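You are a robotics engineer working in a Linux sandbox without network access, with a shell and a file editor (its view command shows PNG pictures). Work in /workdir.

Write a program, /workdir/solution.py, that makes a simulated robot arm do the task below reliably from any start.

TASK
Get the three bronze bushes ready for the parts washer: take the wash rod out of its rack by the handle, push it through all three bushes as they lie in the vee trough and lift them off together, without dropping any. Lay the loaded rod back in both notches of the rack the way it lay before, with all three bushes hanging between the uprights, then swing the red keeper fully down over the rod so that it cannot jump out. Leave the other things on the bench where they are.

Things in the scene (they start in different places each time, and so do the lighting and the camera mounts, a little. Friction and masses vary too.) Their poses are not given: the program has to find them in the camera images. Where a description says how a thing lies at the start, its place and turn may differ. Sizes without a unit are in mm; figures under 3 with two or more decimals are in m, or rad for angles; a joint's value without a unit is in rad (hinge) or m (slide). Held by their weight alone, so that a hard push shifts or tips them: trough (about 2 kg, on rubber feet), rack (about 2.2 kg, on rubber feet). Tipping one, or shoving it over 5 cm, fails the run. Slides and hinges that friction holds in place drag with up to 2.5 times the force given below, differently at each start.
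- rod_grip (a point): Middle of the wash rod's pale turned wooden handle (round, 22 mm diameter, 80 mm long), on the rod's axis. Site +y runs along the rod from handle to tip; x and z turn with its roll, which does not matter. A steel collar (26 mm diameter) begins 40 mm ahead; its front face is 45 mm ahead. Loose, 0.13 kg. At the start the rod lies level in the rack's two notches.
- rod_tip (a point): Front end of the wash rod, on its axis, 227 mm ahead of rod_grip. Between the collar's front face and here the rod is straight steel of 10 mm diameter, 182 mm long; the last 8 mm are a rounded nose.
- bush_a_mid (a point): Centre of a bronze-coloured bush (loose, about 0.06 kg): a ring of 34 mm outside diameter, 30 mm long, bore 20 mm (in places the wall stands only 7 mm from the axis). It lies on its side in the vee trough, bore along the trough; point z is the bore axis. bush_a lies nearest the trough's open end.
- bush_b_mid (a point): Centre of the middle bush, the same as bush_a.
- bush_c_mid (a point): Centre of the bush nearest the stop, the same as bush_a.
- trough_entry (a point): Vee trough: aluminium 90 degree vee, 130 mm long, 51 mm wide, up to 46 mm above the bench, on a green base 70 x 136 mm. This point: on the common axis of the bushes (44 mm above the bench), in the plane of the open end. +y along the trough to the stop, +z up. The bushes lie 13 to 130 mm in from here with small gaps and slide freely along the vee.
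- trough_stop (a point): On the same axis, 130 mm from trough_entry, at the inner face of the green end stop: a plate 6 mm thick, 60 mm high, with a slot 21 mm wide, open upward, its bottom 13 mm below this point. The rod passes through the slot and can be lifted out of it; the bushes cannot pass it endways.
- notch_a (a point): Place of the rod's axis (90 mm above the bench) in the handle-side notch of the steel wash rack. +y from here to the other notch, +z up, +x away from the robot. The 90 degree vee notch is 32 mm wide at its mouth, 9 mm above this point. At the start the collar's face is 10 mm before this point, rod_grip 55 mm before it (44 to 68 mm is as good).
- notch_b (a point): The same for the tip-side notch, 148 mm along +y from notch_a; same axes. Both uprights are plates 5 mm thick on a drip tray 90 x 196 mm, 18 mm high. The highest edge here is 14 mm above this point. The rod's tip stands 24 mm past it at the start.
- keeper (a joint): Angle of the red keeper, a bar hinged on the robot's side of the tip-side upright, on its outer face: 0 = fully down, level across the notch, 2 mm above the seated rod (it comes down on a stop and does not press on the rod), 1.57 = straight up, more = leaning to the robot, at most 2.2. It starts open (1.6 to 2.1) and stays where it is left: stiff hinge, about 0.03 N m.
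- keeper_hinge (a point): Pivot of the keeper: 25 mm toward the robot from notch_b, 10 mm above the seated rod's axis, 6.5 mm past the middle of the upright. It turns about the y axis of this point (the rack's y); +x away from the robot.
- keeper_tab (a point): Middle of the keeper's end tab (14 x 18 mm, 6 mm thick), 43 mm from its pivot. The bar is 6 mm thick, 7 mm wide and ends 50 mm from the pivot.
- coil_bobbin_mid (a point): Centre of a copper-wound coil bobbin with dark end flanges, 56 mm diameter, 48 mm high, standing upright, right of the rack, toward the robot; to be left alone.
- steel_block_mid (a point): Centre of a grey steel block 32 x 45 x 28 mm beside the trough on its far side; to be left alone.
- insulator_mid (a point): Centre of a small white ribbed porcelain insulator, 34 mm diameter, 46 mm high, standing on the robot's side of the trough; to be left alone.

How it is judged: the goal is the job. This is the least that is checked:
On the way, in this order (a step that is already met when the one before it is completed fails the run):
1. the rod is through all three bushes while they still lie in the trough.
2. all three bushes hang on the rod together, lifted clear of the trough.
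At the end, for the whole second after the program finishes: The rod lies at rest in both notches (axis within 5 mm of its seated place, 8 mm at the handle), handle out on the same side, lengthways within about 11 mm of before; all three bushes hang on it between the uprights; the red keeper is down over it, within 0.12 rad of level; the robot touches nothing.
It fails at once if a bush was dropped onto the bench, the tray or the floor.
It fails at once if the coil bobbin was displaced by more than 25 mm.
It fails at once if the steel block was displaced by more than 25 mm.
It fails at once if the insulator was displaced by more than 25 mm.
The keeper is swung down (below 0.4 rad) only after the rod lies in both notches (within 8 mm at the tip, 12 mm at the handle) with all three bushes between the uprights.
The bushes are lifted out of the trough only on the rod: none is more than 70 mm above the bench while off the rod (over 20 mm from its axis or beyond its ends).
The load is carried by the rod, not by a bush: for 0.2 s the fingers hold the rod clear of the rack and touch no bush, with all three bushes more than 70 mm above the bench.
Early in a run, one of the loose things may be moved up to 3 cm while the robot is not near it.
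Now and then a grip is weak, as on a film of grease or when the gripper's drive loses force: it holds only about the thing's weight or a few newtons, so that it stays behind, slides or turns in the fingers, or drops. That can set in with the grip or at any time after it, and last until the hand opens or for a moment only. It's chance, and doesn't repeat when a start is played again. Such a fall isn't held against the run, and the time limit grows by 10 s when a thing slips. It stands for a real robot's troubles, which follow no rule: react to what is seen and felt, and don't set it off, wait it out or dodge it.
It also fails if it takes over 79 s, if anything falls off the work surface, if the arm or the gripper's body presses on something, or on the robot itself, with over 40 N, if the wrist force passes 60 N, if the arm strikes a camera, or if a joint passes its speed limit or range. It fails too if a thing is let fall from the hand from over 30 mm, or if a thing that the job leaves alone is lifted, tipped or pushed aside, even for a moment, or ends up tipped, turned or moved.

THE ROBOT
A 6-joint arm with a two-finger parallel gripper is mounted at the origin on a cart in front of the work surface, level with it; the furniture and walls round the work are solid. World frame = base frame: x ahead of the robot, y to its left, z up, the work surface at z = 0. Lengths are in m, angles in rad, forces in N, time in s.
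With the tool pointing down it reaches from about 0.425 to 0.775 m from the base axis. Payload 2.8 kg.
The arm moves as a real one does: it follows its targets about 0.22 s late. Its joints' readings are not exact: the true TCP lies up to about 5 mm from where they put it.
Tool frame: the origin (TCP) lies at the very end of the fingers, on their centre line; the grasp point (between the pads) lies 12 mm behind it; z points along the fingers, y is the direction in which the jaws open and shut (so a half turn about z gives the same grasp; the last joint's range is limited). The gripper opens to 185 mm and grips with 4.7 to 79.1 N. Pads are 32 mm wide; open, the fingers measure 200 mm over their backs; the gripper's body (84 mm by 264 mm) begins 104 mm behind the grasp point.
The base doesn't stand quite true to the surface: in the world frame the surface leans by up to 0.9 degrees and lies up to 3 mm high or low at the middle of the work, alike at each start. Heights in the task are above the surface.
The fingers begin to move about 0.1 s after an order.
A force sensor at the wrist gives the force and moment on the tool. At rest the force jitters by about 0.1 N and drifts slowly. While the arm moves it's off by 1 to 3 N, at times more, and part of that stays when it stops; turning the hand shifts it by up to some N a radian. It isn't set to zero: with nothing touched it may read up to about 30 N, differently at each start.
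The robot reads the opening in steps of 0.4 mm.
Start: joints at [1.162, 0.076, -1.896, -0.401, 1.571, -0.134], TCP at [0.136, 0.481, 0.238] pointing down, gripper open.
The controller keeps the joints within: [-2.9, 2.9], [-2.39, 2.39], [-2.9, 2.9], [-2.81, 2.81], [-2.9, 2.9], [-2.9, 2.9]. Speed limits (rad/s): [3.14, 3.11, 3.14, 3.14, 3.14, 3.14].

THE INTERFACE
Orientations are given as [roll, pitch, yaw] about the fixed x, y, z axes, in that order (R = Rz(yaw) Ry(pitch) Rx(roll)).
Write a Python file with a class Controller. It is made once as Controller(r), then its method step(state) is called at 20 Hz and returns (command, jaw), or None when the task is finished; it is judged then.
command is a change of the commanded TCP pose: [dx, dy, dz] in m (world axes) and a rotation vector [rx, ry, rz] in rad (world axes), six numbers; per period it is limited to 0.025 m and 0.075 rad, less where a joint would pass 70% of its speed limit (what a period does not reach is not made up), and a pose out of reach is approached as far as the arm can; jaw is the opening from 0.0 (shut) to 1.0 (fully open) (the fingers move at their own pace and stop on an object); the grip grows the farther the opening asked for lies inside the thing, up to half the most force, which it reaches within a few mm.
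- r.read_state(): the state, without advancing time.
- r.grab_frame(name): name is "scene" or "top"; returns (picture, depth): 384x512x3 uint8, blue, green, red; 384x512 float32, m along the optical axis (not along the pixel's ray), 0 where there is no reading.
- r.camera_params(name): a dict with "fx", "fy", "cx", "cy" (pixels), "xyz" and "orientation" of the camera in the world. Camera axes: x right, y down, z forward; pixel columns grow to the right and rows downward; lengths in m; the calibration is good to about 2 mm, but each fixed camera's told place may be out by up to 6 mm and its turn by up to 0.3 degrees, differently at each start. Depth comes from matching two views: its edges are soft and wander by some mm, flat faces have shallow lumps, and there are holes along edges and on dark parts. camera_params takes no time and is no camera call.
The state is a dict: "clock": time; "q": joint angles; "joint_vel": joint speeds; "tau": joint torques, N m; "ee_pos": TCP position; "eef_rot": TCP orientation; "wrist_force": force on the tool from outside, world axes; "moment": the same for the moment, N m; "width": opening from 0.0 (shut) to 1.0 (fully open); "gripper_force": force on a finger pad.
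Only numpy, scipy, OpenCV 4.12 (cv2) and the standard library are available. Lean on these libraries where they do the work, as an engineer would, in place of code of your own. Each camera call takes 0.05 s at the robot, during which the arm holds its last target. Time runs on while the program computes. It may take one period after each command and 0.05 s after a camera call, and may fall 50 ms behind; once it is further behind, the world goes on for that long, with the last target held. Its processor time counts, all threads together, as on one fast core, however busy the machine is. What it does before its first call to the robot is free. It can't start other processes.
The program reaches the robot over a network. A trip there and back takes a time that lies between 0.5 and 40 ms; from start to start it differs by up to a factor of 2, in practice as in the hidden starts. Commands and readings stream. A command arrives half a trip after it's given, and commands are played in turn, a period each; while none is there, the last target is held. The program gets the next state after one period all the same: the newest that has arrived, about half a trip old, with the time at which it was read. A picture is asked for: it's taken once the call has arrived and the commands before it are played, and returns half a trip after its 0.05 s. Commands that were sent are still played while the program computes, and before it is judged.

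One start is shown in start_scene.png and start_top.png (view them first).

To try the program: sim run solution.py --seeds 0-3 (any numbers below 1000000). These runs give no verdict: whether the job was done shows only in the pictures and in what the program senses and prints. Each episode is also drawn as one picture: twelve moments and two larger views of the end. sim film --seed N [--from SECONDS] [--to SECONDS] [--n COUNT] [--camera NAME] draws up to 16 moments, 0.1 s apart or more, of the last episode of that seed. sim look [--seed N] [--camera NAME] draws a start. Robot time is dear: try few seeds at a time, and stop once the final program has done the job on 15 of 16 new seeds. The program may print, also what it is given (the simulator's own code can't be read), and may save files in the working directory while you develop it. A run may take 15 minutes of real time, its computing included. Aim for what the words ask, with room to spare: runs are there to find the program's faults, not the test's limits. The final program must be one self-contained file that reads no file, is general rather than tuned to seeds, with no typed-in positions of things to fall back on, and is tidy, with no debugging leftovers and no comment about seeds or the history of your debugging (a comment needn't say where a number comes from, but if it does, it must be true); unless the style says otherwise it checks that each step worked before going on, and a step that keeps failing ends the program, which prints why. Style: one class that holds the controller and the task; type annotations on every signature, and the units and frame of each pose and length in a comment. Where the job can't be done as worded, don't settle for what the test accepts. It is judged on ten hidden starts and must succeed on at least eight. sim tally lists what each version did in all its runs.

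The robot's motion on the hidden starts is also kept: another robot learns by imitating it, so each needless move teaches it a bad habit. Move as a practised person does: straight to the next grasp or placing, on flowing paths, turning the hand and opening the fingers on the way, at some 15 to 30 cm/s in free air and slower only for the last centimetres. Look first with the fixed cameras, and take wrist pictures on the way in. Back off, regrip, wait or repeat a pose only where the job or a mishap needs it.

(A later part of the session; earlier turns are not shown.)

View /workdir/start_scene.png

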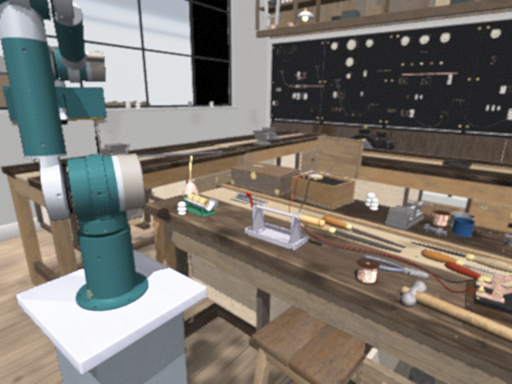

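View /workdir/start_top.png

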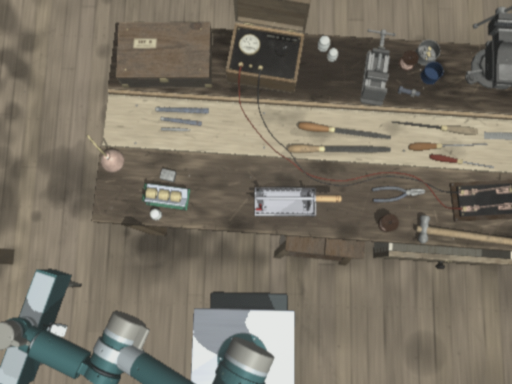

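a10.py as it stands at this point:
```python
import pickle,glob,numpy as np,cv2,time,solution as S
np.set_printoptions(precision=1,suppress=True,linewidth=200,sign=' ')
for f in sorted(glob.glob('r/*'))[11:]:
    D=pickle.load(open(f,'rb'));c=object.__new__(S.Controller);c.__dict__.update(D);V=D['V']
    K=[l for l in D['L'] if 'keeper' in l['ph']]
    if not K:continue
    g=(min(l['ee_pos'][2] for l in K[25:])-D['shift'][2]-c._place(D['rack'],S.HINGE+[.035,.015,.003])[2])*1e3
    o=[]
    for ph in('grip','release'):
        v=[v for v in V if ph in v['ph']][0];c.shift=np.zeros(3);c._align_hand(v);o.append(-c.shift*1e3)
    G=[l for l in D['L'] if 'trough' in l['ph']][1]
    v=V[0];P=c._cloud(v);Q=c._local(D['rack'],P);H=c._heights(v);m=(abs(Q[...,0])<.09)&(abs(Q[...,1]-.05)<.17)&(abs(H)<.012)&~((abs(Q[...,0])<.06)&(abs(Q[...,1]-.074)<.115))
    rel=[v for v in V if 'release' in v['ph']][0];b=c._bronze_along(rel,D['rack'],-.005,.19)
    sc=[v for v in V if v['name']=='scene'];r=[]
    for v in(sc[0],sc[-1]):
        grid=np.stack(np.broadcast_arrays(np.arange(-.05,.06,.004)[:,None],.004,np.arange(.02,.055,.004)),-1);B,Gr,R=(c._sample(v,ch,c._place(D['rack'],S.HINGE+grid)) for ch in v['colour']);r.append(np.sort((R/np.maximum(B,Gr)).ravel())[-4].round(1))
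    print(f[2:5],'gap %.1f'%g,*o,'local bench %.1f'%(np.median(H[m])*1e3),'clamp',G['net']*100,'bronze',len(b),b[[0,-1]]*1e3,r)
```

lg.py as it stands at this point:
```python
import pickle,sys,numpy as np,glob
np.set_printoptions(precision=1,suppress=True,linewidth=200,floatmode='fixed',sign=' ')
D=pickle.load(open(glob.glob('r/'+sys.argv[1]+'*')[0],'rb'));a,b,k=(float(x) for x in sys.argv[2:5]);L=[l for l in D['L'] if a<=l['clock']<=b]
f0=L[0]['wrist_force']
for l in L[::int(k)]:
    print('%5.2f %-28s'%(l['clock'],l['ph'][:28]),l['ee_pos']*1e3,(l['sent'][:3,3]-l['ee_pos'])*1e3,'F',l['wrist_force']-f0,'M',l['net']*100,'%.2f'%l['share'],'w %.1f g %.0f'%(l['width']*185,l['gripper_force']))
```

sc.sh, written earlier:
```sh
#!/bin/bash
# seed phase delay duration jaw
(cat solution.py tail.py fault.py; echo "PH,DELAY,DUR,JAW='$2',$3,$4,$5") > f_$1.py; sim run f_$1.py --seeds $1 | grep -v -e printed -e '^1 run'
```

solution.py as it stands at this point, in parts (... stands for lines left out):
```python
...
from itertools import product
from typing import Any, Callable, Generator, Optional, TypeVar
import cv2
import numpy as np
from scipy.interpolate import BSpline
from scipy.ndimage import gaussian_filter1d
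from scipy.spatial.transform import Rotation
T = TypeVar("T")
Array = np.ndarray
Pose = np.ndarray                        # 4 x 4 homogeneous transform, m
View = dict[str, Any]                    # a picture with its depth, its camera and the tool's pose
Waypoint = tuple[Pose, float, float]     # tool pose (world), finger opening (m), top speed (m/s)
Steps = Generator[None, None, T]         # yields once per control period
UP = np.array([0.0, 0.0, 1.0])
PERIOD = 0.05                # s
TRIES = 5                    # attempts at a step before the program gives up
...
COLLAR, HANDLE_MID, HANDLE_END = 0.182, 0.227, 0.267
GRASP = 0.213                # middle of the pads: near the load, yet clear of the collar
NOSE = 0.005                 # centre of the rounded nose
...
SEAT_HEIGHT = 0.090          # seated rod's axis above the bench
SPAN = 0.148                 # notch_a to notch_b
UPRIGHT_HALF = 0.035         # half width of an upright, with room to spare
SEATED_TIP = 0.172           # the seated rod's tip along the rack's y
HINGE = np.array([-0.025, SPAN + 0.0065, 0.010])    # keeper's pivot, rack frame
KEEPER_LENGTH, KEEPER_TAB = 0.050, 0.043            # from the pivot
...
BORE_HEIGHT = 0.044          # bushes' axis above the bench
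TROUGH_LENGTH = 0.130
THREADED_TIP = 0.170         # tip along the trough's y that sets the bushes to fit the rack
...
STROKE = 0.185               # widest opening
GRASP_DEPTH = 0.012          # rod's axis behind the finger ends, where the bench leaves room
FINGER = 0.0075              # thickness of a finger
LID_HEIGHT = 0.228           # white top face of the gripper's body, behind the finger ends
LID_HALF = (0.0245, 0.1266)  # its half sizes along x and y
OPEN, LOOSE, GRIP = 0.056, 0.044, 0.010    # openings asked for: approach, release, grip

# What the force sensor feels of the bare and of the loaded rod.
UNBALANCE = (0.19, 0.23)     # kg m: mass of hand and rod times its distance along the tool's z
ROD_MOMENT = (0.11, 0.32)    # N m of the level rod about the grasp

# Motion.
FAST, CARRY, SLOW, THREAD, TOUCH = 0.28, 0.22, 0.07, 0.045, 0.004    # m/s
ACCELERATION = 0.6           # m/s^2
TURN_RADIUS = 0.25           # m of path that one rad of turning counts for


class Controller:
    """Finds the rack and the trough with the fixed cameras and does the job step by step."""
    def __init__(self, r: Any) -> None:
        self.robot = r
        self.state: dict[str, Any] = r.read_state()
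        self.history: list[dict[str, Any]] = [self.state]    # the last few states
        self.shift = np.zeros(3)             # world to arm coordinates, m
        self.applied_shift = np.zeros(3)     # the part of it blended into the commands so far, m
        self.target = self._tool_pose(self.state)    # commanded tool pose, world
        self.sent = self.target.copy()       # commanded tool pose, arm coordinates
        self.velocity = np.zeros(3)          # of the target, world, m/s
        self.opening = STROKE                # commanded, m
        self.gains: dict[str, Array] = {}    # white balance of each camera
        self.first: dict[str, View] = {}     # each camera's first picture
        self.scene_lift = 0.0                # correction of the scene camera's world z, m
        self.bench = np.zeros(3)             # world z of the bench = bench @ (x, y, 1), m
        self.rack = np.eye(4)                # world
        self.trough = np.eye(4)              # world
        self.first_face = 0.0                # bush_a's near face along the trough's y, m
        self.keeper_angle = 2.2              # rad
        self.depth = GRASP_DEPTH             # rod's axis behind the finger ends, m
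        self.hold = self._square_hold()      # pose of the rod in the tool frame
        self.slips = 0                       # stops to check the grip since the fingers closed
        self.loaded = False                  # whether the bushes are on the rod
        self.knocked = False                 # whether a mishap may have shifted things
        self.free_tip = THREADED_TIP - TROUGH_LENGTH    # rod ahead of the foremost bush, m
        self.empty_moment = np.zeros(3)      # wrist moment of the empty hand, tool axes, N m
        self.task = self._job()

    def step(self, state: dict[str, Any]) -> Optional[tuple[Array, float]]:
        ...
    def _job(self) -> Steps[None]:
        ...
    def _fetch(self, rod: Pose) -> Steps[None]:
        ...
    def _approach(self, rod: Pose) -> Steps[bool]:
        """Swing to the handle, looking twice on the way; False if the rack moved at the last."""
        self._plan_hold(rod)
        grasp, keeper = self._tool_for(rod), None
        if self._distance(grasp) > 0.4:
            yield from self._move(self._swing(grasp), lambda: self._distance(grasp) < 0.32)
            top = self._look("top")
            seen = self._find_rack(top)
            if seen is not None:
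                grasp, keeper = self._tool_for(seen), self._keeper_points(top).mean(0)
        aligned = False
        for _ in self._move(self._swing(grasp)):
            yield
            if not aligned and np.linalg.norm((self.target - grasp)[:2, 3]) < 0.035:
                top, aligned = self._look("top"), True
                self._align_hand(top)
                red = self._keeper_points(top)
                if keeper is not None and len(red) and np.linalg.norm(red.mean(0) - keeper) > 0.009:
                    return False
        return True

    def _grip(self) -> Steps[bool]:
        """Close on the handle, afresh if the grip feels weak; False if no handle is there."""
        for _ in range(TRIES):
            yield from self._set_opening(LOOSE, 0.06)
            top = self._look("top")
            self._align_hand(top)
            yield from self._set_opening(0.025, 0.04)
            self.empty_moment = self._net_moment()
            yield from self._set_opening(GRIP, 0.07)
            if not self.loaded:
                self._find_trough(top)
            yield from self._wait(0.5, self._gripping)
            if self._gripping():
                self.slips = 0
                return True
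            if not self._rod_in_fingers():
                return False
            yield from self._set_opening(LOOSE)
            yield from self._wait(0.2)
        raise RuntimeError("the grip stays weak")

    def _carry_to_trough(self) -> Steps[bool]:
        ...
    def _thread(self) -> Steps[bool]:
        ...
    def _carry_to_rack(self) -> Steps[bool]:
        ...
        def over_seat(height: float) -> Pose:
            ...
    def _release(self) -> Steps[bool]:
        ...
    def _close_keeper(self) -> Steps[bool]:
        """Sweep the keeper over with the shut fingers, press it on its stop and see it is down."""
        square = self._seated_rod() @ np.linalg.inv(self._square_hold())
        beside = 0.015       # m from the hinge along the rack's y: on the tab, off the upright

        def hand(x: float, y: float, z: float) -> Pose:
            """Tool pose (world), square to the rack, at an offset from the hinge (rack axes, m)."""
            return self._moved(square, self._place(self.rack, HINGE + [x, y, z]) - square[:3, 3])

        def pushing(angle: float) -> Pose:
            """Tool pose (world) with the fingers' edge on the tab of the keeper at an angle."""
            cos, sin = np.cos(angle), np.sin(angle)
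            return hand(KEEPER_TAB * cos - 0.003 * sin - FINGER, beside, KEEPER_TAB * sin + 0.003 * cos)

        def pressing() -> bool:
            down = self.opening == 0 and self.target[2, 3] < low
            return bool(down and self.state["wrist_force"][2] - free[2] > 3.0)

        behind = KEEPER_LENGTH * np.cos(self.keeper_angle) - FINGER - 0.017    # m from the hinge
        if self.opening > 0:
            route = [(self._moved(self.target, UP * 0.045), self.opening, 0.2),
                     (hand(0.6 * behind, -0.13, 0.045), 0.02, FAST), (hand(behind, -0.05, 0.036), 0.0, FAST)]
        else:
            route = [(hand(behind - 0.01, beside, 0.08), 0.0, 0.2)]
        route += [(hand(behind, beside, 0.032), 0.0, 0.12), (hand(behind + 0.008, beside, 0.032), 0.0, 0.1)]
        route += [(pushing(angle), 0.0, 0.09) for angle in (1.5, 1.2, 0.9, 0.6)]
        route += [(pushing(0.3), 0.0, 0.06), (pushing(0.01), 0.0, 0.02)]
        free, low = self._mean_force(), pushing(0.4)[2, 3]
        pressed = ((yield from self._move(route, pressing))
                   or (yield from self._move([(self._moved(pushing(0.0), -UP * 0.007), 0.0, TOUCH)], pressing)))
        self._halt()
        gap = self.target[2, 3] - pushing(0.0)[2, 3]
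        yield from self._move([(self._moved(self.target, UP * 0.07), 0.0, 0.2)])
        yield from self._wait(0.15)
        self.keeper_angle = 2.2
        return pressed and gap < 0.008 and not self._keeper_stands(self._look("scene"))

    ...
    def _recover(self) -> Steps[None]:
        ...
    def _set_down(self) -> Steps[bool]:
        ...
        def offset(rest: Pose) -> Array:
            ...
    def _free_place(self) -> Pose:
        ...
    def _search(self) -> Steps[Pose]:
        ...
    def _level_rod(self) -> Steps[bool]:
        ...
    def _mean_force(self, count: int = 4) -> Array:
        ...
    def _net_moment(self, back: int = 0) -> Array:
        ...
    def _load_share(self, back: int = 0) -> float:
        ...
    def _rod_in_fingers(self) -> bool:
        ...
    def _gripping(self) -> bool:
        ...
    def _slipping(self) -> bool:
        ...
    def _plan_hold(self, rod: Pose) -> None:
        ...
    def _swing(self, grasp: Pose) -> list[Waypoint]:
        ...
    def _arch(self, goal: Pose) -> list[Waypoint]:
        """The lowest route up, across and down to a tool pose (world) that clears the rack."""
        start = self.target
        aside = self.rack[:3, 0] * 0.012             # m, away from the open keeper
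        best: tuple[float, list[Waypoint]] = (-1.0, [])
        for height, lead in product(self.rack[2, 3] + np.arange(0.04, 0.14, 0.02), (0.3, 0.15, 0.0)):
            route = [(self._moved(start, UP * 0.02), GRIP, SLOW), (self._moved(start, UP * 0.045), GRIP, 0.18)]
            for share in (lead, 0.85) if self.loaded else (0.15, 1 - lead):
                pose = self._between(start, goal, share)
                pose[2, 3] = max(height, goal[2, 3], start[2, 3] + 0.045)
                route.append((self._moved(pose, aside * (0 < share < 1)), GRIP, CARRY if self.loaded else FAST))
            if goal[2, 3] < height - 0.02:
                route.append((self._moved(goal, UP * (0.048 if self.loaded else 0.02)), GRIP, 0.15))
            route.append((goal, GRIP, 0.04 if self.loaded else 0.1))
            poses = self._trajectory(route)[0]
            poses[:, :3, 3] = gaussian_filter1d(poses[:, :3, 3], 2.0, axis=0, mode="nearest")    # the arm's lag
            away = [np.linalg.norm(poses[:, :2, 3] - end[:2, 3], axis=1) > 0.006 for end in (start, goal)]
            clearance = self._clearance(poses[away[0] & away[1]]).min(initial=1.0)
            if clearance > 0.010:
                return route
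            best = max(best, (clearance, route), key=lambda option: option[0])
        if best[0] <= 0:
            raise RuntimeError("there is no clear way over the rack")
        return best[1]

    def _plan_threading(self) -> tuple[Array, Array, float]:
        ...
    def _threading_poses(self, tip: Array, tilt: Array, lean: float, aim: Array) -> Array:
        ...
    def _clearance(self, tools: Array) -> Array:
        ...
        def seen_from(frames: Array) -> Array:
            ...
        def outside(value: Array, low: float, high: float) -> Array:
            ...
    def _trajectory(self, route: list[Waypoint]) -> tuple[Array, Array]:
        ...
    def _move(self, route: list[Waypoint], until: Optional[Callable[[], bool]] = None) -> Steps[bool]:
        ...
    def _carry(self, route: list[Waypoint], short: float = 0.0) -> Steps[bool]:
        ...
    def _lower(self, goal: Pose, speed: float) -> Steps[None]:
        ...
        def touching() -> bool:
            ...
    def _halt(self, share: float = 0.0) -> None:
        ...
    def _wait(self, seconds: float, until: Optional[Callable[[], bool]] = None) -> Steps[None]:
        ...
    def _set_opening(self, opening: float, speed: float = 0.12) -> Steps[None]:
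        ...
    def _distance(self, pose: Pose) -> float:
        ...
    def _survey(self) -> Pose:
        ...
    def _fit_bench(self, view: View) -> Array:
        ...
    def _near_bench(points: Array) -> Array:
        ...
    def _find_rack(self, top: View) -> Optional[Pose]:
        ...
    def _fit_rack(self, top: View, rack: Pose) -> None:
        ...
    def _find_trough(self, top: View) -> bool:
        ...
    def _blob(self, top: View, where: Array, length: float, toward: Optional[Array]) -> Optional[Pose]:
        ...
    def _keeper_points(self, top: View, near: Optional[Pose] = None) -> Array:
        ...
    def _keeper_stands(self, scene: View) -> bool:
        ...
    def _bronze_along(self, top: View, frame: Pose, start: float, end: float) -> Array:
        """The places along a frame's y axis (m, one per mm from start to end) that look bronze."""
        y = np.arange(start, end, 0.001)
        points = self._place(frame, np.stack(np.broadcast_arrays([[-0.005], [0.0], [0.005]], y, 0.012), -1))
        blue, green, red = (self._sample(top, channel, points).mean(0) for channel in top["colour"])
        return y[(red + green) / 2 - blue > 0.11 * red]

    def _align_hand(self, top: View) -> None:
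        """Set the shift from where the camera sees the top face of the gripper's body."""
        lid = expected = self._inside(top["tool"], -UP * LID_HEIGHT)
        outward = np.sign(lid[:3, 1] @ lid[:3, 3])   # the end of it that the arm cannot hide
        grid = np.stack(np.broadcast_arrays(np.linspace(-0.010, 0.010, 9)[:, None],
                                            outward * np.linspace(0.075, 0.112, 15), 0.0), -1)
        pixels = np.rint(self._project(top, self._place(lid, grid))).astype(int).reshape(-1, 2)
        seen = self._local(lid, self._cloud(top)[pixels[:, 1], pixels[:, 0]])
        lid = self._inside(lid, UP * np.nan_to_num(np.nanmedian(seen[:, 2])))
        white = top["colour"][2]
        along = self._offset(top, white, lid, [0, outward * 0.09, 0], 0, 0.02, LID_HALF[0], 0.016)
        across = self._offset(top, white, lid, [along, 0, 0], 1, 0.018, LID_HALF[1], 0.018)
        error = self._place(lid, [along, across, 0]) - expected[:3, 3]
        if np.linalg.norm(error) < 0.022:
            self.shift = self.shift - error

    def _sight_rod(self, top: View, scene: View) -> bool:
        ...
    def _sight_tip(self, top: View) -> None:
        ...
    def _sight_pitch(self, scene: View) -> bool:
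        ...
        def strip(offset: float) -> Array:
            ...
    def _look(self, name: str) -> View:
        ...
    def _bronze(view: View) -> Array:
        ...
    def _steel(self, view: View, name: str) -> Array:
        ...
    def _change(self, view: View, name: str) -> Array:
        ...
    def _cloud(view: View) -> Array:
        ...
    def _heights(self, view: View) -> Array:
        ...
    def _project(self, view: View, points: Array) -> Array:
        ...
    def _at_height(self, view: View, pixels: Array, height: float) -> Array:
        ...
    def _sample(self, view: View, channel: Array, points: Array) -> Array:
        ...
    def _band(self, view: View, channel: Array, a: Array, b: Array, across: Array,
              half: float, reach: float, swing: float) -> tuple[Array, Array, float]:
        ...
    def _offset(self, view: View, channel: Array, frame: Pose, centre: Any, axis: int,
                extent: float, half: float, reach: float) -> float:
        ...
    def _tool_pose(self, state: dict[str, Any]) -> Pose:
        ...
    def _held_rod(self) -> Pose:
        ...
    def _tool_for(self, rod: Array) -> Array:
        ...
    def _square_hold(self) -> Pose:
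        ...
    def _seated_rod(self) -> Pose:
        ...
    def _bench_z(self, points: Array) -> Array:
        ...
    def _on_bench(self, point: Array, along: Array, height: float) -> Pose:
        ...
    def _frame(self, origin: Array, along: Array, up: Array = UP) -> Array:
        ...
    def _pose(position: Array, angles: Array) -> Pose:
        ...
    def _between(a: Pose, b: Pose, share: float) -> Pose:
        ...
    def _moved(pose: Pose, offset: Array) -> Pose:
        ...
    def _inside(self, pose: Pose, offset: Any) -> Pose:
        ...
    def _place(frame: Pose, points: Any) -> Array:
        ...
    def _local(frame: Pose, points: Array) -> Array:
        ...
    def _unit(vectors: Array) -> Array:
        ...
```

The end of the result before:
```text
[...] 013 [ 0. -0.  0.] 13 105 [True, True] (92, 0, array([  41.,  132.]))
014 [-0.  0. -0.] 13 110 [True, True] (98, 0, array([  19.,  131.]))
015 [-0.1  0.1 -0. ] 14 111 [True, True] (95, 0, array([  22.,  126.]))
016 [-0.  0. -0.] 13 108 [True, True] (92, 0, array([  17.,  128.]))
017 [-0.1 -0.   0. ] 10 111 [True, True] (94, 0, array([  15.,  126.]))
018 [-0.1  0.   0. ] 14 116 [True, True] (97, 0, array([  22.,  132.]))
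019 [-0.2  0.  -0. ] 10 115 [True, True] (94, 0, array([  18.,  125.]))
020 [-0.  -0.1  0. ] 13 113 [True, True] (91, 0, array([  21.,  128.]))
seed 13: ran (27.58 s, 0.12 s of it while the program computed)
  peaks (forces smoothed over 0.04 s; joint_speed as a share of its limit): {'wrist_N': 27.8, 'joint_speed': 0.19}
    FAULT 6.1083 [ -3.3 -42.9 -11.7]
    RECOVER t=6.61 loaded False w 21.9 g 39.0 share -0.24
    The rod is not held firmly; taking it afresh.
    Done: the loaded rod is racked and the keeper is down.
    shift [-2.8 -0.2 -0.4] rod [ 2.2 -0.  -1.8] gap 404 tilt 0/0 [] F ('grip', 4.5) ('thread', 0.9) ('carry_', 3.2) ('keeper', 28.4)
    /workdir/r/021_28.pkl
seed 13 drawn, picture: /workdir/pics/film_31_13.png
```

```bash
cd /workdir; python3 a10.py | tail -2;  python3 lg.py 021 24.3 25.6 1 | cut -c1-150; ./sc.sh 16 thread 1.5 99 21.9; ./sc.sh 17 carry_to_rack 1.0 99 21.9; ./sc.sh 18 carry_to_trough 1.7 0.4 30
```

```text
019 gap 3.1 [-0.6 -0.  -3.2] [-1.1  0.6 -0.9] local bench -0.9 clamp [ 36.    7.3 -11.7] bronze 108 [  17.  189.] [np.float32(3.4), np.float32(1.5)]
021 gap 4.2 [-2.1 -1.8  0.9] [-0.   0.1  0. ] local bench -0.0 clamp [ 69.2 -18.3 -11.6] bronze 110 [  15.  189.] [np.float32(4.2), np.float32(1.2)]
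24.31 close_keeper/move            [ 445.5 -105.6  131.4] [23.0 -2.3  6.6] F [ 0.0  0.0  0.0] M [-2.0 -1.0  0.2] 0.03 w 0.4 g 0
24.36 close_keeper/move            [ 449.4 -105.7  133.1] [23.4 -2.9  4.1] F [-0.6 -0.4 -0.4] M [-1.5 -2.4  0.5] 0.08 w 0.4 g 0
24.41 close_keeper/move            [ 453.7 -106.0  134.9] [23.3 -3.4  0.9] F [-1.1 -0.5 -0.2] M [16.6 -4.8  1.5] 0.15 w 0.4 g 0
24.46 close_keeper/move            [ 458.1 -106.6  136.5] [22.9 -3.6 -2.6] F [-1.1 -0.3 -0.3] M [19.2 -2.5  1.4] 0.08 w 0.4 g 1
24.51 close_keeper/move            [ 462.5 -107.2  137.5] [22.4 -3.7 -5.9] F [-1.0 -0.9  0.1] M [29.7 -3.0  0.2] 0.10 w 0.4 g 1
24.56 close_keeper/move            [ 466.8 -107.8  137.9] [21.6 -3.7 -8.8] F [-1.3 -0.6  0.1] M [32.6 -2.3  0.8] 0.08 w 0.4 g 1
24.61 close_keeper/move            [ 471.0 -108.4  137.4] [ 20.7  -3.7 -11.4] F [-1.9 -0.4 -0.5] M [33.2 -2.6  1.2] 0.09 w 0.4 g 0
24.66 close_keeper/move            [ 475.1 -109.0  136.3] [ 19.5  -3.7 -13.6] F [-0.8 -0.7  0.7] M [33.9 -2.8  2.2] 0.09 w 0.4 g 0
24.71 close_keeper/move            [ 478.6 -109.6  134.4] [ 18.4  -3.6 -15.1] F [-1.0 -1.4  1.0] M [34.1 -4.6  1.1] 0.15 w 0.4 g 0
24.76 close_keeper/move            [ 481.7 -110.0  131.9] [ 17.2  -3.5 -15.9] F [-0.7 -1.3  1.1] M [ 24.7 -15.5   2.5] 0.49 w 0.4 g 1
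24.81 close_keeper/move            [ 485.2 -110.6  129.4] [ 15.1  -3.2 -16.5] F [-1.0 -0.9  0.8] M [  4.3 -12.8   0.5] 0.40 w 0.4 g 0
24.86 close_keeper/move            [ 488.5 -111.1  126.7] [ 12.8  -2.9 -16.5] F [-1.3 -0.6  0.9] M [32.9 -8.6  2.9] 0.27 w 0.4 g 0
24.91 close_keeper/move            [ 491.5 -111.6  123.7] [ 10.5  -2.5 -16.0] F [-0.9 -0.4  0.8] M [33.1 -2.0  2.3] 0.07 w 0.4 g 0
24.96 close_keeper/move            [ 494.2 -112.1  120.7] [  8.5  -2.2 -15.1] F [-0.6  0.2  1.0] M [31.0 -1.1  2.1] 0.04 w 0.4 g 0
25.01 close_keeper/move            [ 496.4 -112.5  117.7] [  6.8  -1.8 -13.9] F [-0.8 -0.2  0.8] M [29.3 -0.9  1.5] 0.03 w 0.4 g 0
25.06 close_keeper/move            [ 498.1 -112.8  114.9] [  5.4  -1.6 -12.6] F [-0.6 -0.1  0.7] M [27.2 -0.7  1.8] 0.03 w 0.4 g 0
25.11 close_keeper/move            [ 499.5 -113.1  112.3] [  4.3  -1.4 -11.3] F [-0.5 -0.5  0.5] M [ 25.0   0.1   1.0] 0.00 w 0.4 g 0
25.16 close_keeper/move            [ 500.6 -113.3  109.9] [  3.5  -1.2 -10.0] F [-1.0 -0.5  1.0] M [ 22.4   0.5   1.1] -0.01 w 0.4 g 0
25.21 close_keeper/move            [ 501.7 -113.6  107.9] [ 2.5 -1.0 -8.5] F [-0.9 -0.6  0.9] M [20.1 -0.7  1.8] 0.03 w 0.4 g 0
25.26 close_keeper/move            [ 502.6 -113.8  106.2] [ 1.6 -0.8 -6.9] F [-0.4 -0.5  0.6] M [ 17.3   0.5   1.5] -0.01 w 0.4 g 0
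25.31 close_keeper/move            [ 503.5 -114.0  104.8] [ 0.7 -0.5 -5.7] F [-0.3 -0.4  0.9] M [17.1  0.1 -0.5] 0.00 w 0.4 g 0
25.36 close_keeper/move            [ 504.2 -114.2  103.7] [ 0.0  0.0  0.8] F [-8.4  1.9 10.6] M [ 14.7   0.4   1.1] -0.01 w 0.4 g 5
25.41 close_keeper/move            [ 504.7 -114.4  103.1] [-0.6  0.1  3.6] F [-15.7   4.7  21.2] M [ 218.2   10.6    9.8] -0.33 w 0.4 g 11
25.46 close_keeper/move            [ 505.4 -114.5  103.1] [-1.2  0.2  7.3] F [-14.9   5.0  23.7] M [ 413.7   37.7   19.2] -1.18 w 0.4 g 12
25.51 close_keeper/move            [ 505.4 -114.4  103.2] [-1.3  0.2 12.5] F [-15.9   4.7  23.3] M [ 414.4   40.7   20.0] -1.27 w 0.4 g 11
25.56 close_keeper/move            [ 505.3 -114.4  103.3] [-1.2  0.2 19.1] F [-13.8   3.7  18.9] M [ 425.2   28.3   20.4] -0.88 w 0.4 g 9
seed 16: ran (30.37 s, 0.16 s of it while the program computed)
  peaks (forces smoothed over 0.04 s; joint_speed as a share of its limit): {'wrist_N': 7.74, 'joint_speed': 0.24}
    FAULT 10.4083 [ 52.1 320.4 -56.3]
    RECOVER t=13.16 loaded True w 21.9 g 39.0 share -0.27
    The rod is not held firmly; taking it afresh.
    Done: the loaded rod is racked and the keeper is down.
    shift [2.3 7.5 0.8] rod [ 1.8 -0.  -0.8] gap 338 tilt 0/0 pitch -1.1 True [] F ('grip', 2.9) ('thread', 1.3) ('carry_', 3.4) ('keeper', 7.8)
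    /workdir/r/022_78.pkl
seed 16 drawn, picture: /workdir/pics/film_32_16.png
seed 17: ran (27.83 s, 0.28 s of it while the program computed)
  peaks (forces smoothed over 0.04 s; joint_speed as a share of its limit): {'wrist_N': 3.83, 'joint_speed': 0.22}
    FAULT 13.8417 [ 98.5 360.2  25.4]
    RECOVER t=14.19 loaded True w 21.9 g 39.0 share -0.16
    The rod is not held firmly; taking it afresh.
    Stopped: a bush is missing from the rod
    shift [ 6.6 -2.1  1.9] rod [ 2.3 -0.  -0.6] gap 297 tilt 2/0 pitch -1.5 True [] F ('grip', 1.5) ('thread', 1.2) ('carry_', 3.2)
    /workdir/r/023_1.pkl
seed 17 drawn, picture: /workdir/pics/film_33_17.png
seed 18: ran (27.54 s, 0.05 s of it while the program computed)
  peaks (forces smoothed over 0.04 s; joint_speed as a share of its limit): {'wrist_N': 7.24, 'joint_speed': 0.26}
    RECOVER t=6.19 loaded False w 21.9 g 16.3 share 0.28
    The rod is not held firmly; taking it afresh.
    FAULT 7.7917 [ -1.7 -44.9   2.1]
    Done: the loaded rod is racked and the keeper is down.
    shift [-2.4 -4.1 11.3] rod [-0.  -0.  -1.2] gap 335 tilt 0/0 [] F ('grip', 1.6) ('thread', 1.3) ('carry_', 3.2) ('keeper', 7.5)
    /workdir/r/024_26.pkl
seed 18 drawn, picture: /workdir/pics/film_34_18.png
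```

```bash
cd /workdir; python3 lg.py 024 5.6 8 2 | cut -c1-170; python3 lg.py 023 13.4 22 4 | cut -c1-170
```

View /workdir/pics/film_33_17.png

```text
 5.64 fetch/grip/set_opening       [ 554.6 -289.9   79.7] [ 0.7  1.5  0.9] F [ 0.0  0.0  0.0] M [  2.3  -2.1 -11.6] 0.20 w 34.8 g 0
 5.74 fetch/grip/set_opening       [ 554.1 -289.6   79.3] [ 1.2  1.2  1.3] F [-0.1  0.2 -0.2] M [ 0.0  0.0  0.0] 0.01 w 30.9 g 0
 5.84 fetch/grip/set_opening       [ 553.6 -289.3   78.9] [ 1.6  0.9  1.8] F [-0.5  0.4 -0.1] M [-0.9  0.1  0.7] 0.00 w 27.3 g 0
 5.94 fetch/grip/set_opening       [ 553.8 -288.6   79.0] [ 1.5  0.2  1.6] F [ 1.0  0.3  0.3] M [-27.8  -2.0  -0.3] 0.20 w 22.2 g 1
 6.04 carry_to_trough/carry        [ 554.0 -287.9   79.5] [ 1.3 -0.4  4.2] F [-0.3  0.6 -1.2] M [ -9.2 -10.6   3.0] 0.97 w 21.5 g 40
 6.14 carry_to_trough/carry        [ 554.1 -287.5   79.8] [ 1.2 -0.8 10.9] F [-0.2  0.2 -0.7] M [ -0.0 -12.0   1.1] 1.10 w 21.5 g 30
 6.24 recover/recover/wait         [ 554.1 -287.3   81.1] [ 0.6 -0.6  4.4] F [-0.2  0.6 -1.7] M [-0.5 -2.5  0.2] 0.23 w 21.9 g 15
 6.34 recover/recover/wait         [ 554.8 -287.6   85.3] [-0.1 -0.3  0.2] F [-1.0  0.5 -0.2] M [ 1.2  1.2 -2.1] -0.11 w 21.9 g 15
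 6.44 recover/recover/wait         [ 555.3 -287.9   87.3] [-0.6  0.0 -1.8] F [-1.0  0.4 -0.3] M [ 18.2   3.1 -12.4] -0.28 w 21.9 g 15
 6.54 recover/recover/wait         [ 555.1 -287.7   87.1] [-0.4 -0.1 -1.6] F [-0.6  0.5 -0.8] M [11.0 -1.6 -8.3] 0.15 w 21.9 g 15
 6.64 recover/recover/wait         [ 555.1 -287.7   87.1] [-0.4 -0.1 -1.6] F [-0.6  0.3 -0.6] M [11.1 -1.4 -8.1] 0.13 w 21.9 g 15
 6.74 recover/recover/set_down/mov [ 555.1 -287.7   87.1] [-0.1 -0.0  1.4] F [-0.5  0.4 -0.8] M [11.4 -1.6 -8.5] 0.15 w 21.9 g 15
 6.84 recover/recover/set_down/mov [ 555.0 -287.7   87.0] [ 0.3  0.1  5.6] F [-0.7  0.4 -0.6] M [13.9 -2.0 -8.7] 0.19 w 21.9 g 15
 6.94 recover/recover/set_down/mov [ 554.3 -287.2   86.5] [ 1.0 -0.4  5.5] F [-0.4  0.3 -1.4] M [11.2 -1.5 -6.3] 0.14 w 21.9 g 15
 7.04 recover/recover/set_down/low [ 554.4 -287.1   88.7] [ 0.9 -0.5  1.3] F [-0.8  0.4 -1.2] M [ 2.1  0.4 -0.5] -0.03 w 21.9 g 15
 7.14 recover/recover/set_down/low [ 555.4 -287.3   91.7] [-0.1 -0.3 -3.6] F [-0.2  0.6 -0.6] M [ 4.0 -9.6 -1.5] 0.88 w 21.5 g 40
 7.24 recover/recover/set_down/low [ 555.6 -287.3   92.0] [-0.3 -0.3 -6.0] F [-0.3  0.2 -0.7] M [  1.7 -10.3   1.6] 0.95 w 21.5 g 40
 7.34 recover/recover/set_down/low [ 555.6 -287.2   92.0] [-0.3 -0.4 -8.0] F [-0.5  0.6 -1.5] M [  1.3 -11.3   0.6] 1.03 w 21.5 g 40
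 7.44 recover/recover/set_down/low [ 556.8 -288.0   92.1] [ -1.5   0.4 -10.1] F [-1.0  0.7 -0.2] M [ 3.4 -9.0 -1.5] 0.83 w 21.5 g 40
 7.54 recover/recover/set_down/low [ 557.3 -288.4   90.1] [-2.0  0.7 -9.4] F [-1.5 -0.2  1.0] M [ 32.0  21.3 -23.7] -1.93 w 21.5 g 40
 7.64 recover/recover/set_down/low [ 556.6 -287.9   86.7] [-1.3  0.3 -6.0] F [-2.6  0.4  2.4] M [ 49.6  38.7 -38.0] -3.51 w 21.5 g 40
 7.74 recover/recover/set_down/low [ 556.0 -287.5   83.9] [-0.7 -0.1 -3.2] F [-1.3 -0.2  2.1] M [ 53.3  39.0 -39.7] -3.54 w 21.5 g 40
 7.84 recover/recover/set_down/low [ 555.9 -287.4   82.6] [-0.6 -0.2 -2.0] F [-1.3 -0.3  2.2] M [ 35.5  37.2 -25.2] -3.37 w 21.5 g 39
 7.94 recover/recover/set_opening  [ 555.8 -287.4   82.2] [-0.5 -0.3 -1.5] F [-0.1  0.1 -0.0] M [ 34.0  37.6 -24.7] -3.41 w 22.2 g 39
13.44 carry_to_rack/carry          [ 534.1   70.4   62.5] [ -1.8 -24.8  34.4] F [ 0.0  0.0  0.0] M [  0.9 -36.9  -0.7] 1.16 w 21.5 g 40
13.64 carry_to_rack/carry          [ 532.7   57.4   86.0] [ -2.7 -37.0  38.4] F [-0.2 -0.5  0.2] M [  2.2 -33.7  -1.5] 1.06 w 21.5 g 40
13.84 carry_to_rack/carry          [ 531.1   34.7  112.9] [ -3.6 -42.3  39.7] F [-0.5 -0.7 -0.7] M [  1.8 -32.8  -1.0] 1.03 w 21.5 g 40
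14.04 carry_to_rack/carry          [ 529.0    8.1  140.8] [ -5.5 -49.1  35.6] F [-0.5 -1.3  0.6] M [  0.5 -34.2  -1.6] 1.07 w 21.9 g 39
14.24 recover/recover/wait         [526.5 -22.8 167.2] [ -2.3 -14.3   6.4] F [ 0.2  0.6  2.2] M [-0.1  8.7  0.6] -0.27 w 21.9 g 39
14.44 recover/recover/wait         [525.9 -39.9 179.5] [-1.7  2.8 -5.9] F [ 1.2 -2.6  3.1] M [ 0.5  4.9 -2.2] -0.15 w 21.9 g 39
14.64 recover/recover/wait         [525.1 -38.4 177.1] [-0.8  1.3 -3.5] F [ 0.7 -1.6  2.4] M [ -5.6 -11.6   1.9] 0.37 w 21.9 g 39
14.84 recover/recover/set_down/mov [524.5 -37.2 175.0] [  3.6 -10.2  -0.7] F [ 0.2 -1.2  2.4] M [ -3.8 -10.4  -0.3] 0.33 w 21.9 g 39
15.04 recover/recover/set_down/mov [524.8 -39.6 172.7] [ 11.0 -28.3   2.8] F [-0.2  0.3  1.4] M [-9.7 -8.2  1.2] 0.26 w 21.9 g 39
15.24 recover/recover/set_down/mov [533.1 -57.1 175.2] [ 10.4 -31.5   1.6] F [-0.0 -0.5  2.8] M [-0.9  6.9  0.6] -0.21 w 21.9 g 39
15.44 recover/recover/set_down/mov [540.6 -77.1 176.3] [ 10.6 -32.0   1.8] F [ 0.1 -1.0  2.4] M [ 1.0  6.0  1.7] -0.19 w 21.9 g 39
15.64 recover/recover/set_down/mov [548.3 -97.7 177.6] [ 10.6 -32.1   1.8] F [-0.2 -1.1  1.7] M [ 0.1  6.3  3.2] -0.19 w 21.9 g 39
15.84 recover/recover/set_down/mov [ 556.1 -118.2  178.8] [  8.3 -26.1   1.5] F [ 0.3 -0.8  1.8] M [ 1.5  6.9  2.7] -0.21 w 21.9 g 39
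16.04 recover/recover/set_down/mov [ 562.6 -136.4  180.0] [ 2.2 -8.9 -2.7] F [-0.0 -2.0  1.7] M [-1.6  8.1  4.4] -0.25 w 21.9 g 39
16.24 recover/recover/set_down/mov [ 564.2 -142.9  179.0] [  0.6  -2.5 -22.7] F [-0.3 -1.1  1.9] M [-1.0  7.7  4.7] -0.24 w 21.9 g 39
16.44 recover/recover/set_down/mov [ 567.2 -145.4  168.2] [ -2.4  -0.2 -35.8] F [ 0.7 -1.8  3.7] M [-4.9  6.8  6.5] -0.21 w 21.9 g 39
16.64 recover/recover/set_down/mov [ 566.4 -145.4  144.6] [ -1.6  -0.3 -36.2] F [-0.0 -1.7  3.2] M [ 2.9  0.2  4.9] 0.00 w 21.9 g 39
16.84 recover/recover/set_down/mov [ 566.5 -145.6  120.7] [ -1.6  -0.3 -36.3] F [-0.0 -2.4  3.1] M [-0.8  0.2  5.9] -0.00 w 21.9 g 39
17.04 recover/recover/set_down/mov [ 566.5 -145.7   96.6] [ -1.6  -0.3 -36.2] F [-0.3 -1.2  3.0] M [-0.4 -1.3  5.8] 0.05 w 21.9 g 39
17.24 recover/recover/set_down/mov [ 566.6 -145.8   72.5] [ -1.6  -0.4 -36.2] F [-0.2 -1.8  2.6] M [ 0.7  2.4  6.4] -0.07 w 21.9 g 39
17.44 recover/recover/set_down/mov [ 566.6 -145.8   48.5] [ -1.7  -0.5 -27.3] F [ 0.3 -1.3  2.3] M [ 0.2  9.3  4.1] -0.28 w 21.9 g 39
17.64 recover/recover/set_down/low [ 565.7 -145.8   28.1] [ -0.7  -0.6 -10.4] F [-0.4 -1.3  1.9] M [-1.6  7.2  6.0] -0.22 w 21.9 g 39
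17.84 recover/recover/set_down/low [ 565.7 -146.0   21.3] [-0.7 -0.3 -7.6] F [-0.1 -1.1  2.7] M [-2.0  9.0  7.1] -0.28 w 21.9 g 39
18.04 recover/recover/set_down/low [ 565.5 -146.0   16.8] [-0.6 -0.4 -7.1] F [ 0.2 -1.4  2.5] M [-5.7  7.0  7.7] -0.21 w 21.9 g 39
18.24 recover/recover/set_down/low [ 565.3 -146.0   12.4] [-0.3 -0.4 -6.7] F [-0.1 -1.7  2.5] M [-3.3  6.0  7.7] -0.18 w 21.9 g 39
18.44 recover/recover/set_down/low [ 565.2 -145.9    8.3] [-0.2 -0.5 -2.9] F [ 0.0 -1.7  2.9] M [-2.5  6.3  7.6] -0.19 w 21.9 g 39
18.64 recover/recover/set_opening  [ 565.1 -145.9    6.4] [-0.1 -0.5 -1.0] F [-0.2 -1.3  3.0] M [-4.6  5.5  7.4] -0.17 w 21.9 g 39
18.84 recover/recover/set_opening  [ 565.2 -146.0    6.3] [-0.2 -0.4 -0.9] F [-0.4 -1.3  3.1] M [-3.0 11.4  5.9] -0.35 w 21.9 g 3
19.04 recover/recover/wait         [ 565.2 -146.0    6.3] [-0.3 -0.4 -0.9] F [-0.4 -1.3  3.6] M [-1.7  4.0  4.7] -0.12 w 41.3 g 0
19.32 recover/recover/grip/set_ope [ 565.2 -146.0    6.2] [-0.4 -0.2  0.3] F [-0.5 -1.3  3.6] M [-1.6  3.9  5.2] -0.12 w 44.1 g 0
19.52 recover/recover/grip/set_ope [ 565.2 -146.0    6.2] [-0.6  0.0  1.1] F [-0.5 -1.3  3.4] M [-2.2  4.5  5.2] -0.13 w 39.8 g 0
19.72 recover/recover/grip/set_ope [ 564.6 -145.8    6.0] [-0.1 -0.1  1.5] F [-0.4 -1.1  3.1] M [-2.6  4.6  5.0] -0.14 w 32.7 g 0
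19.92 recover/recover/grip/set_ope [ 564.8 -145.8    7.7] [-0.3 -0.1 -0.1] F [-0.4 -1.7  3.1] M [ 1.6  1.4  0.7] -0.04 w 24.4 g 0
20.12 recover/recover/carry        [ 564.7 -145.8    8.1] [-0.2 -0.1  5.9] F [-0.5 -1.6  2.1] M [-0.5 -3.3  2.2] 0.11 w 21.5 g 40
20.32 recover/recover/carry        [ 563.8 -145.4   10.7] [ 0.8 -0.4 18.2] F [-0.0 -1.6  1.4] M [ 0.5 -9.5  0.5] 0.30 w 21.5 g 40
20.52 recover/recover/carry        [ 561.9 -144.9   21.8] [ 2.6 -0.9 24.5] F [-0.5 -1.3  0.2] M [  1.4 -32.4   2.1] 1.02 w 21.5 g 40
20.72 recover/recover/carry        [ 563.5 -145.6   39.0] [ 1.1 -0.3 25.9] F [-0.2 -1.6  0.8] M [  0.1 -29.5   2.0] 0.93 w 21.5 g 40
20.92 recover/recover/wait         [ 564.7 -146.0   58.2] [-0.2  0.1  2.4] F [ 0.2 -1.7  1.2] M [  2.4 -28.6  -0.0] 0.90 w 21.5 g 40
21.12 recover/recover/wait         [ 565.6 -146.4   64.8] [-1.1  0.5 -4.2] F [-0.0 -1.5  0.7] M [  1.9 -26.7   0.1] 0.84 w 21.5 g 40
21.32 recover/recover/wait         [ 565.1 -146.2   63.2] [-0.6  0.3 -2.6] F [-0.3 -1.8  0.5] M [  0.5 -27.4   1.2] 0.86 w 21.5 g 40
21.59 recover/recover/level_rod/mo [ 564.7 -145.7   61.7] [-0.2 -0.0  6.9] F [-0.2 -1.7  0.5] M [  0.5 -26.9   1.7] 0.86 w 21.5 g 40
21.79 recover/recover/level_rod/wa [ 562.6 -142.4   61.5] [ 1.8 -3.3  9.1] F [-1.2 -0.9 -0.3] M [ -1.0 -31.6   0.3] 1.01 w 21.5 g 40
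21.99 recover/recover/level_rod/wa [ 565.0 -144.5   70.1] [-0.6 -1.1  0.5] F [-0.1 -1.5  1.0] M [  2.9 -25.7   2.0] 0.82 w 21.5 g 40
```

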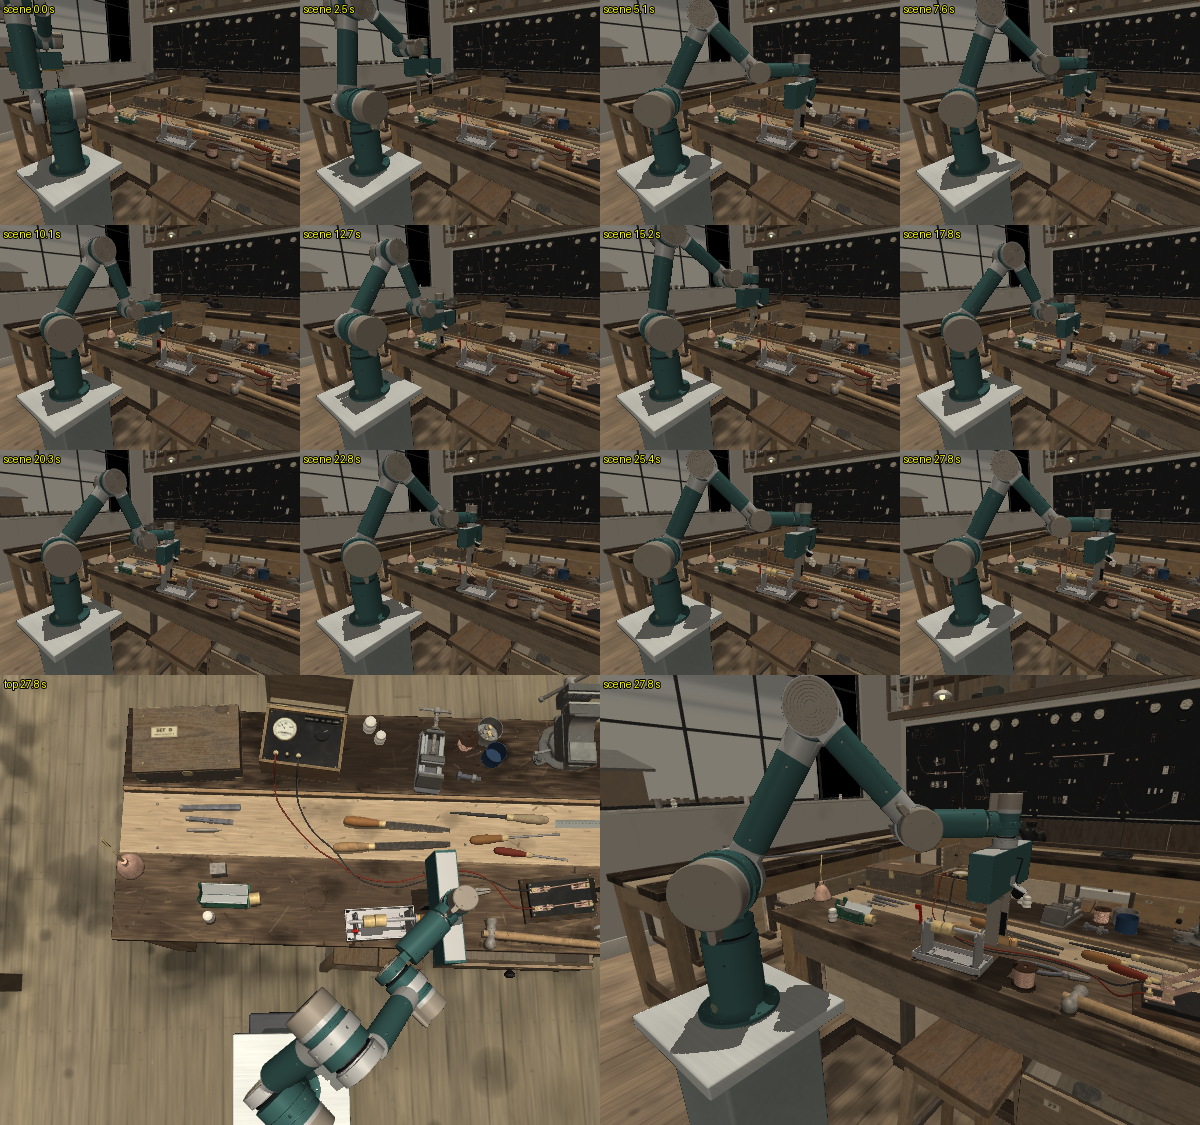

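```bash
cd /workdir; cat > a12.py <<'E'
import pickle,glob,numpy as np,solution as S
np.set_printoptions(precision=1,suppress=True,linewidth=200,sign=' ')
for f in sorted(glob.glob('r/*'))[11:]:
    D=pickle.load(open(f,'rb'));c=object.__new__(S.Controller);c.__dict__.update(D);V=[v for v in D['V'] if v['name']=='top'];o=[];z=[]
    for v in V:
        P=c._cloud(v);H=c._heights(v);o.append(np.median(H[c._near_bench(P)])*1e3)
        if 'grip' in v['ph'] or 'release' in v['ph']:c.shift=v['shift'].copy();c._align_hand(v);z.append((c.shift[2]-D['shift'][2])*1e3)
    K=[l for l in D['L'] if 'keeper' in l['ph']];g=np.nan
    if K:g=(min(l['ee_pos'][2] for l in K[25:])-D['shift'][2]-c._place(D['rack'],S.HINGE+[.035,.015,.003])[2])*1e3
    print(f[2:5],np.array(o),'first',round((V[3]['shift'][2]-D['shift'][2])*1e3,1),'lid',np.array(z),'gap %.1f'%g)
E
python3 a12.py
```

```text
011 [-0.1 -0.1 -0.1 -0.  -0.2 -0.4] first 0.0 lid [ 0.4 -0. ] gap -0.7
012 [-0.1  0.  -0.3 -0.4 -0.  -0.2 -0.3 -0.5] first 0.0 lid [-1.8 -2.2] gap -1.1
013 [-0.  -0.5 -0.2  0.1  0.1 -0.3] first 0.0 lid [-0.3 -0.1] gap 0.5
014 [-0.3 -0.  -0.4 -0.1  0.2 -0.1] first 0.0 lid [ 0.1  0.7] gap -1.6
015 [ 0.6  0.8  0.2  0.9  1.3  1. ] first 0.0 lid [ 2.9  1.5] gap -0.5
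016 [ 1.   1.4  1.1  0.5  1.3  1.1] first 0.0 lid [ 1.3  0. ] gap 2.4
017 [-0.6 -0.  -1.2 -1.  -0.1 -0.6] first 0.0 lid [-2.2 -2. ] gap 0.2
018 [-0.2  0.1 -0.4 -0.6 -0.2 -0.5] first 0.0 lid [-0.3  0.1] gap -1.6
019 [ 1.2  1.4  1.4  1.3  1.5  1.8  1.4] first 0.0 lid [ 3.2  0.9] gap 3.1
020 [ 0.1 -0.1 -0.6  0.3 -0.   0.3 -0.  -0.3] first 1.0 lid [ 1.1  1.1] gap nan
021 [ 1.2  1.8  1.5  1.8  1.7  1.5  1.5  1.6] first 1.0 lid [ 0.1 -0. ] gap 4.2
022 [-0.7 -0.8 -1.1 -0.9 -0.5 -0.6 -0.8 -1.4 -1.8] first -1.5 lid [-0.7 -0.4] gap -1.7
023 [ 0.2  0.3  0.   0.   0.6  0.7  0.6  0.  -0.1] first 1.3 lid [-2.2  0.1] gap nan
024 [ 0.3  1.1  0.1  0.8  0.9  1.3  0.9  0.9] first -2.3 lid [ 0.3 -1.2] gap -0.2
```

```bash
cd /workdir; python3 - <<'E'
s=open('solution.py').read()
def rep(a,b):
    global s
    assert s.count(a)==1,a
    s=s.replace(a,b)
rep("route += [(pushing(0.3), 0.0, 0.06), (pushing(0.01), 0.0, 0.02)]","route += [(pushing(0.35), 0.0, 0.06), (pushing(0.09), 0.0, 0.02)]")
rep("0.045, 0.004    # m/s","0.045, 0.007    # m/s")
rep('''    def _align_hand(self, top: View) -> None:
        """Set the shift from where the camera sees the top face of the gripper's body."""''','''    def _align_hand(self, top: View, depth_share: float) -> None:
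        """Set the shift from where the camera sees the top face of the gripper's body.

        The height comes from the noisy depth picture, so only depth_share of it is taken.
        """''')
rep("self.shift = self.shift - error","self.shift = self.shift - error * [1, 1, depth_share]")
rep('''                self._align_hand(top)
                red''','''                self._align_hand(top, 1.0)
                red''')
rep('''            self._align_hand(top)
            yield''','''            self._align_hand(top, 0.6)
            yield''')
rep("aside = self.rack[:3, 0] * 0.012             # m, away","aside = self.rack[:3, 0] * 0.015             # m, away")
rep('''            if goal[2, 3] < height - 0.02:
                route.append((self._moved(goal, UP * (0.048 if self.loaded else 0.02)), GRIP, 0.15))
''','''            if goal[2, 3] < height - 0.02 and self.loaded:
                route += [(self._moved(goal, aside + UP * 0.055), GRIP, 0.17), (self._moved(goal, UP * 0.035), GRIP, 0.1)]
            elif goal[2, 3] < height - 0.02:
                route.append((self._moved(goal, UP * 0.02), GRIP, 0.15))
''')
rep("(lead, 0.85) if self.loaded","(lead, 0.75) if self.loaded")
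open('solution.py','w').write(s)
E
cat > a13.py <<'E'
import pickle,glob,numpy as np,time,solution as S
np.set_printoptions(precision=0,suppress=True,linewidth=200,sign=' ')
class R:
    def read_state(s):return dict(ee_pos=np.zeros(3),eef_rot=np.zeros(3))
for f in sorted(glob.glob('r/*')):
    D=pickle.load(open(f,'rb'));c=S.Controller(R());c.__dict__.update({k:D[k] for k in('rack','trough','bench','keeper_angle')});it=iter(D['V']);c._fit_rack(D['V'][0],c.rack)
    c.loaded=True;c.target=c._tool_for(c._inside(c.trough,[0,.17,0]));t=time.process_time();r=c._arch(c._tool_for(c._seated_rod()));t=time.process_time()-t;p=c._trajectory(r)[0]
    print(f[2:5],c._local(c.rack,c.target[:3,3])*1e3,round(c.keeper_angle,2),'zmax',round((p[:,2,3].max()-c.rack[2,3]+.102)*1e3),'T',len(p)/20,round(t,3))
E
OPENBLAS_NUM_THREADS=1 python3 a13.py; ./sc.sh 19 carry_to_trough 1.6 0.4 29;  ./sc.sh 20 carry_to_rack 1.3 0.12 21.9
```

```text
000 [ 17. 536. -58.] 1.94 zmax 144 T 4.2 0.002
001 [-64. 471. -58.] 1.79 zmax 182 T 4.0 0.007
002 [ 86. 320. -58.] 1.63 zmax 144 T 3.2 0.001
003 [ -3. 270. -58.] 1.99 zmax 144 T 2.9 0.003
004 [ 21. 275. -58.] 1.74 zmax 144 T 2.9 0.003
005 [-77. 406. -58.] 1.67 zmax 202 T 3.8 0.011
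006 [-60. 309. -58.] 1.88 zmax 182 T 3.3 0.007
007 [-64. 418. -58.] 1.92 zmax 182 T 3.75 0.007
008 [ 14. 282. -58.] 1.87 zmax 144 T 2.95 0.002
009 [123. 474. -58.] 1.77 zmax 144 T 3.95 0.002
010 [ 99. 556. -58.] 2.05 zmax 144 T 4.35 0.003
011 [ 14. 282. -58.] 1.86 zmax 144 T 2.95 0.002
012 [ 14. 282. -58.] 1.86 zmax 144 T 2.95 0.002
013 [ -3. 271. -58.] 1.99 zmax 144 T 2.9 0.005
014 [124. 474. -58.] 1.77 zmax 144 T 3.95 0.002
015 [ 35. 474. -58.] 1.75 zmax 144 T 3.9 0.002
016 [ 99. 556. -58.] 2.05 zmax 144 T 4.35 0.002
017 [122. 416. -58.] 1.78 zmax 144 T 3.65 0.003
018 [ 18. 538. -58.] 2.02 zmax 144 T 4.2 0.002
019 [-102.  513.  -58.] 1.95 zmax 182 T 4.25 0.012
020 [-70. 511. -58.] 1.78 zmax 182 T 4.2 0.012
021 [ -8. 516. -58.] 1.74 zmax 144 T 4.1 0.002
022 [ 69. 438. -58.] 2.04 zmax 144 T 3.75 0.002
023 [ 94. 400. -58.] 1.7 zmax 144 T 3.55 0.002
024 [-14. 441. -58.] 1.74 zmax 144 T 3.75 0.002
seed 19: ran (32.77 s, 0.05 s of it while the program computed)
  peaks (forces smoothed over 0.04 s; joint_speed as a share of its limit): {'wrist_N': 11.97, 'joint_speed': 0.26}
    FAULT 7.575 [ -6.6 129.6 130.7]
    RECOVER t=7.83 loaded False w 28.3 g 39.0 share 0.05
    The rod is not held firmly; taking it afresh.
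    Done: the loaded rod is racked and the keeper is down.
    shift [-3.8 -6.9  6.3] RACK MOVED 0.0 True t=9.9 pitch -5.8 True rod [-1.2 -0.   0.5] gap 321 tilt 0/0 [] F ('grip', 1.0) ('thread', 1.1) ('carry_', 3.4) ('keeper', 12.0)
    /workdir/r/025_20.pkl
seed 19 drawn, picture: /workdir/pics/film_35_19.png
seed 20: ran (28.17 s, 0.1 s of it while the program computed)
  peaks (forces smoothed over 0.04 s; joint_speed as a share of its limit): {'wrist_N': 5.67, 'joint_speed': 0.22}
    FAULT 14.3667 [ 66.3 349.1  28.1]
    RECOVER t=14.57 loaded True w 21.9 g 10.7 share 1.06
    The rod is not held firmly; taking it afresh.
    Stopped: a bush is missing from the rod
    shift [ 2.4  7.4 -1.2] rod [ 1.8 -0.  -4. ] gap 353 tilt 0/0 pitch -1.3 True [] F ('grip', 3.7) ('thread', 1.0) ('carry_', 5.6)
    /workdir/r/026_43.pkl
seed 20 drawn, picture: /workdir/pics/film_36_20.png
```

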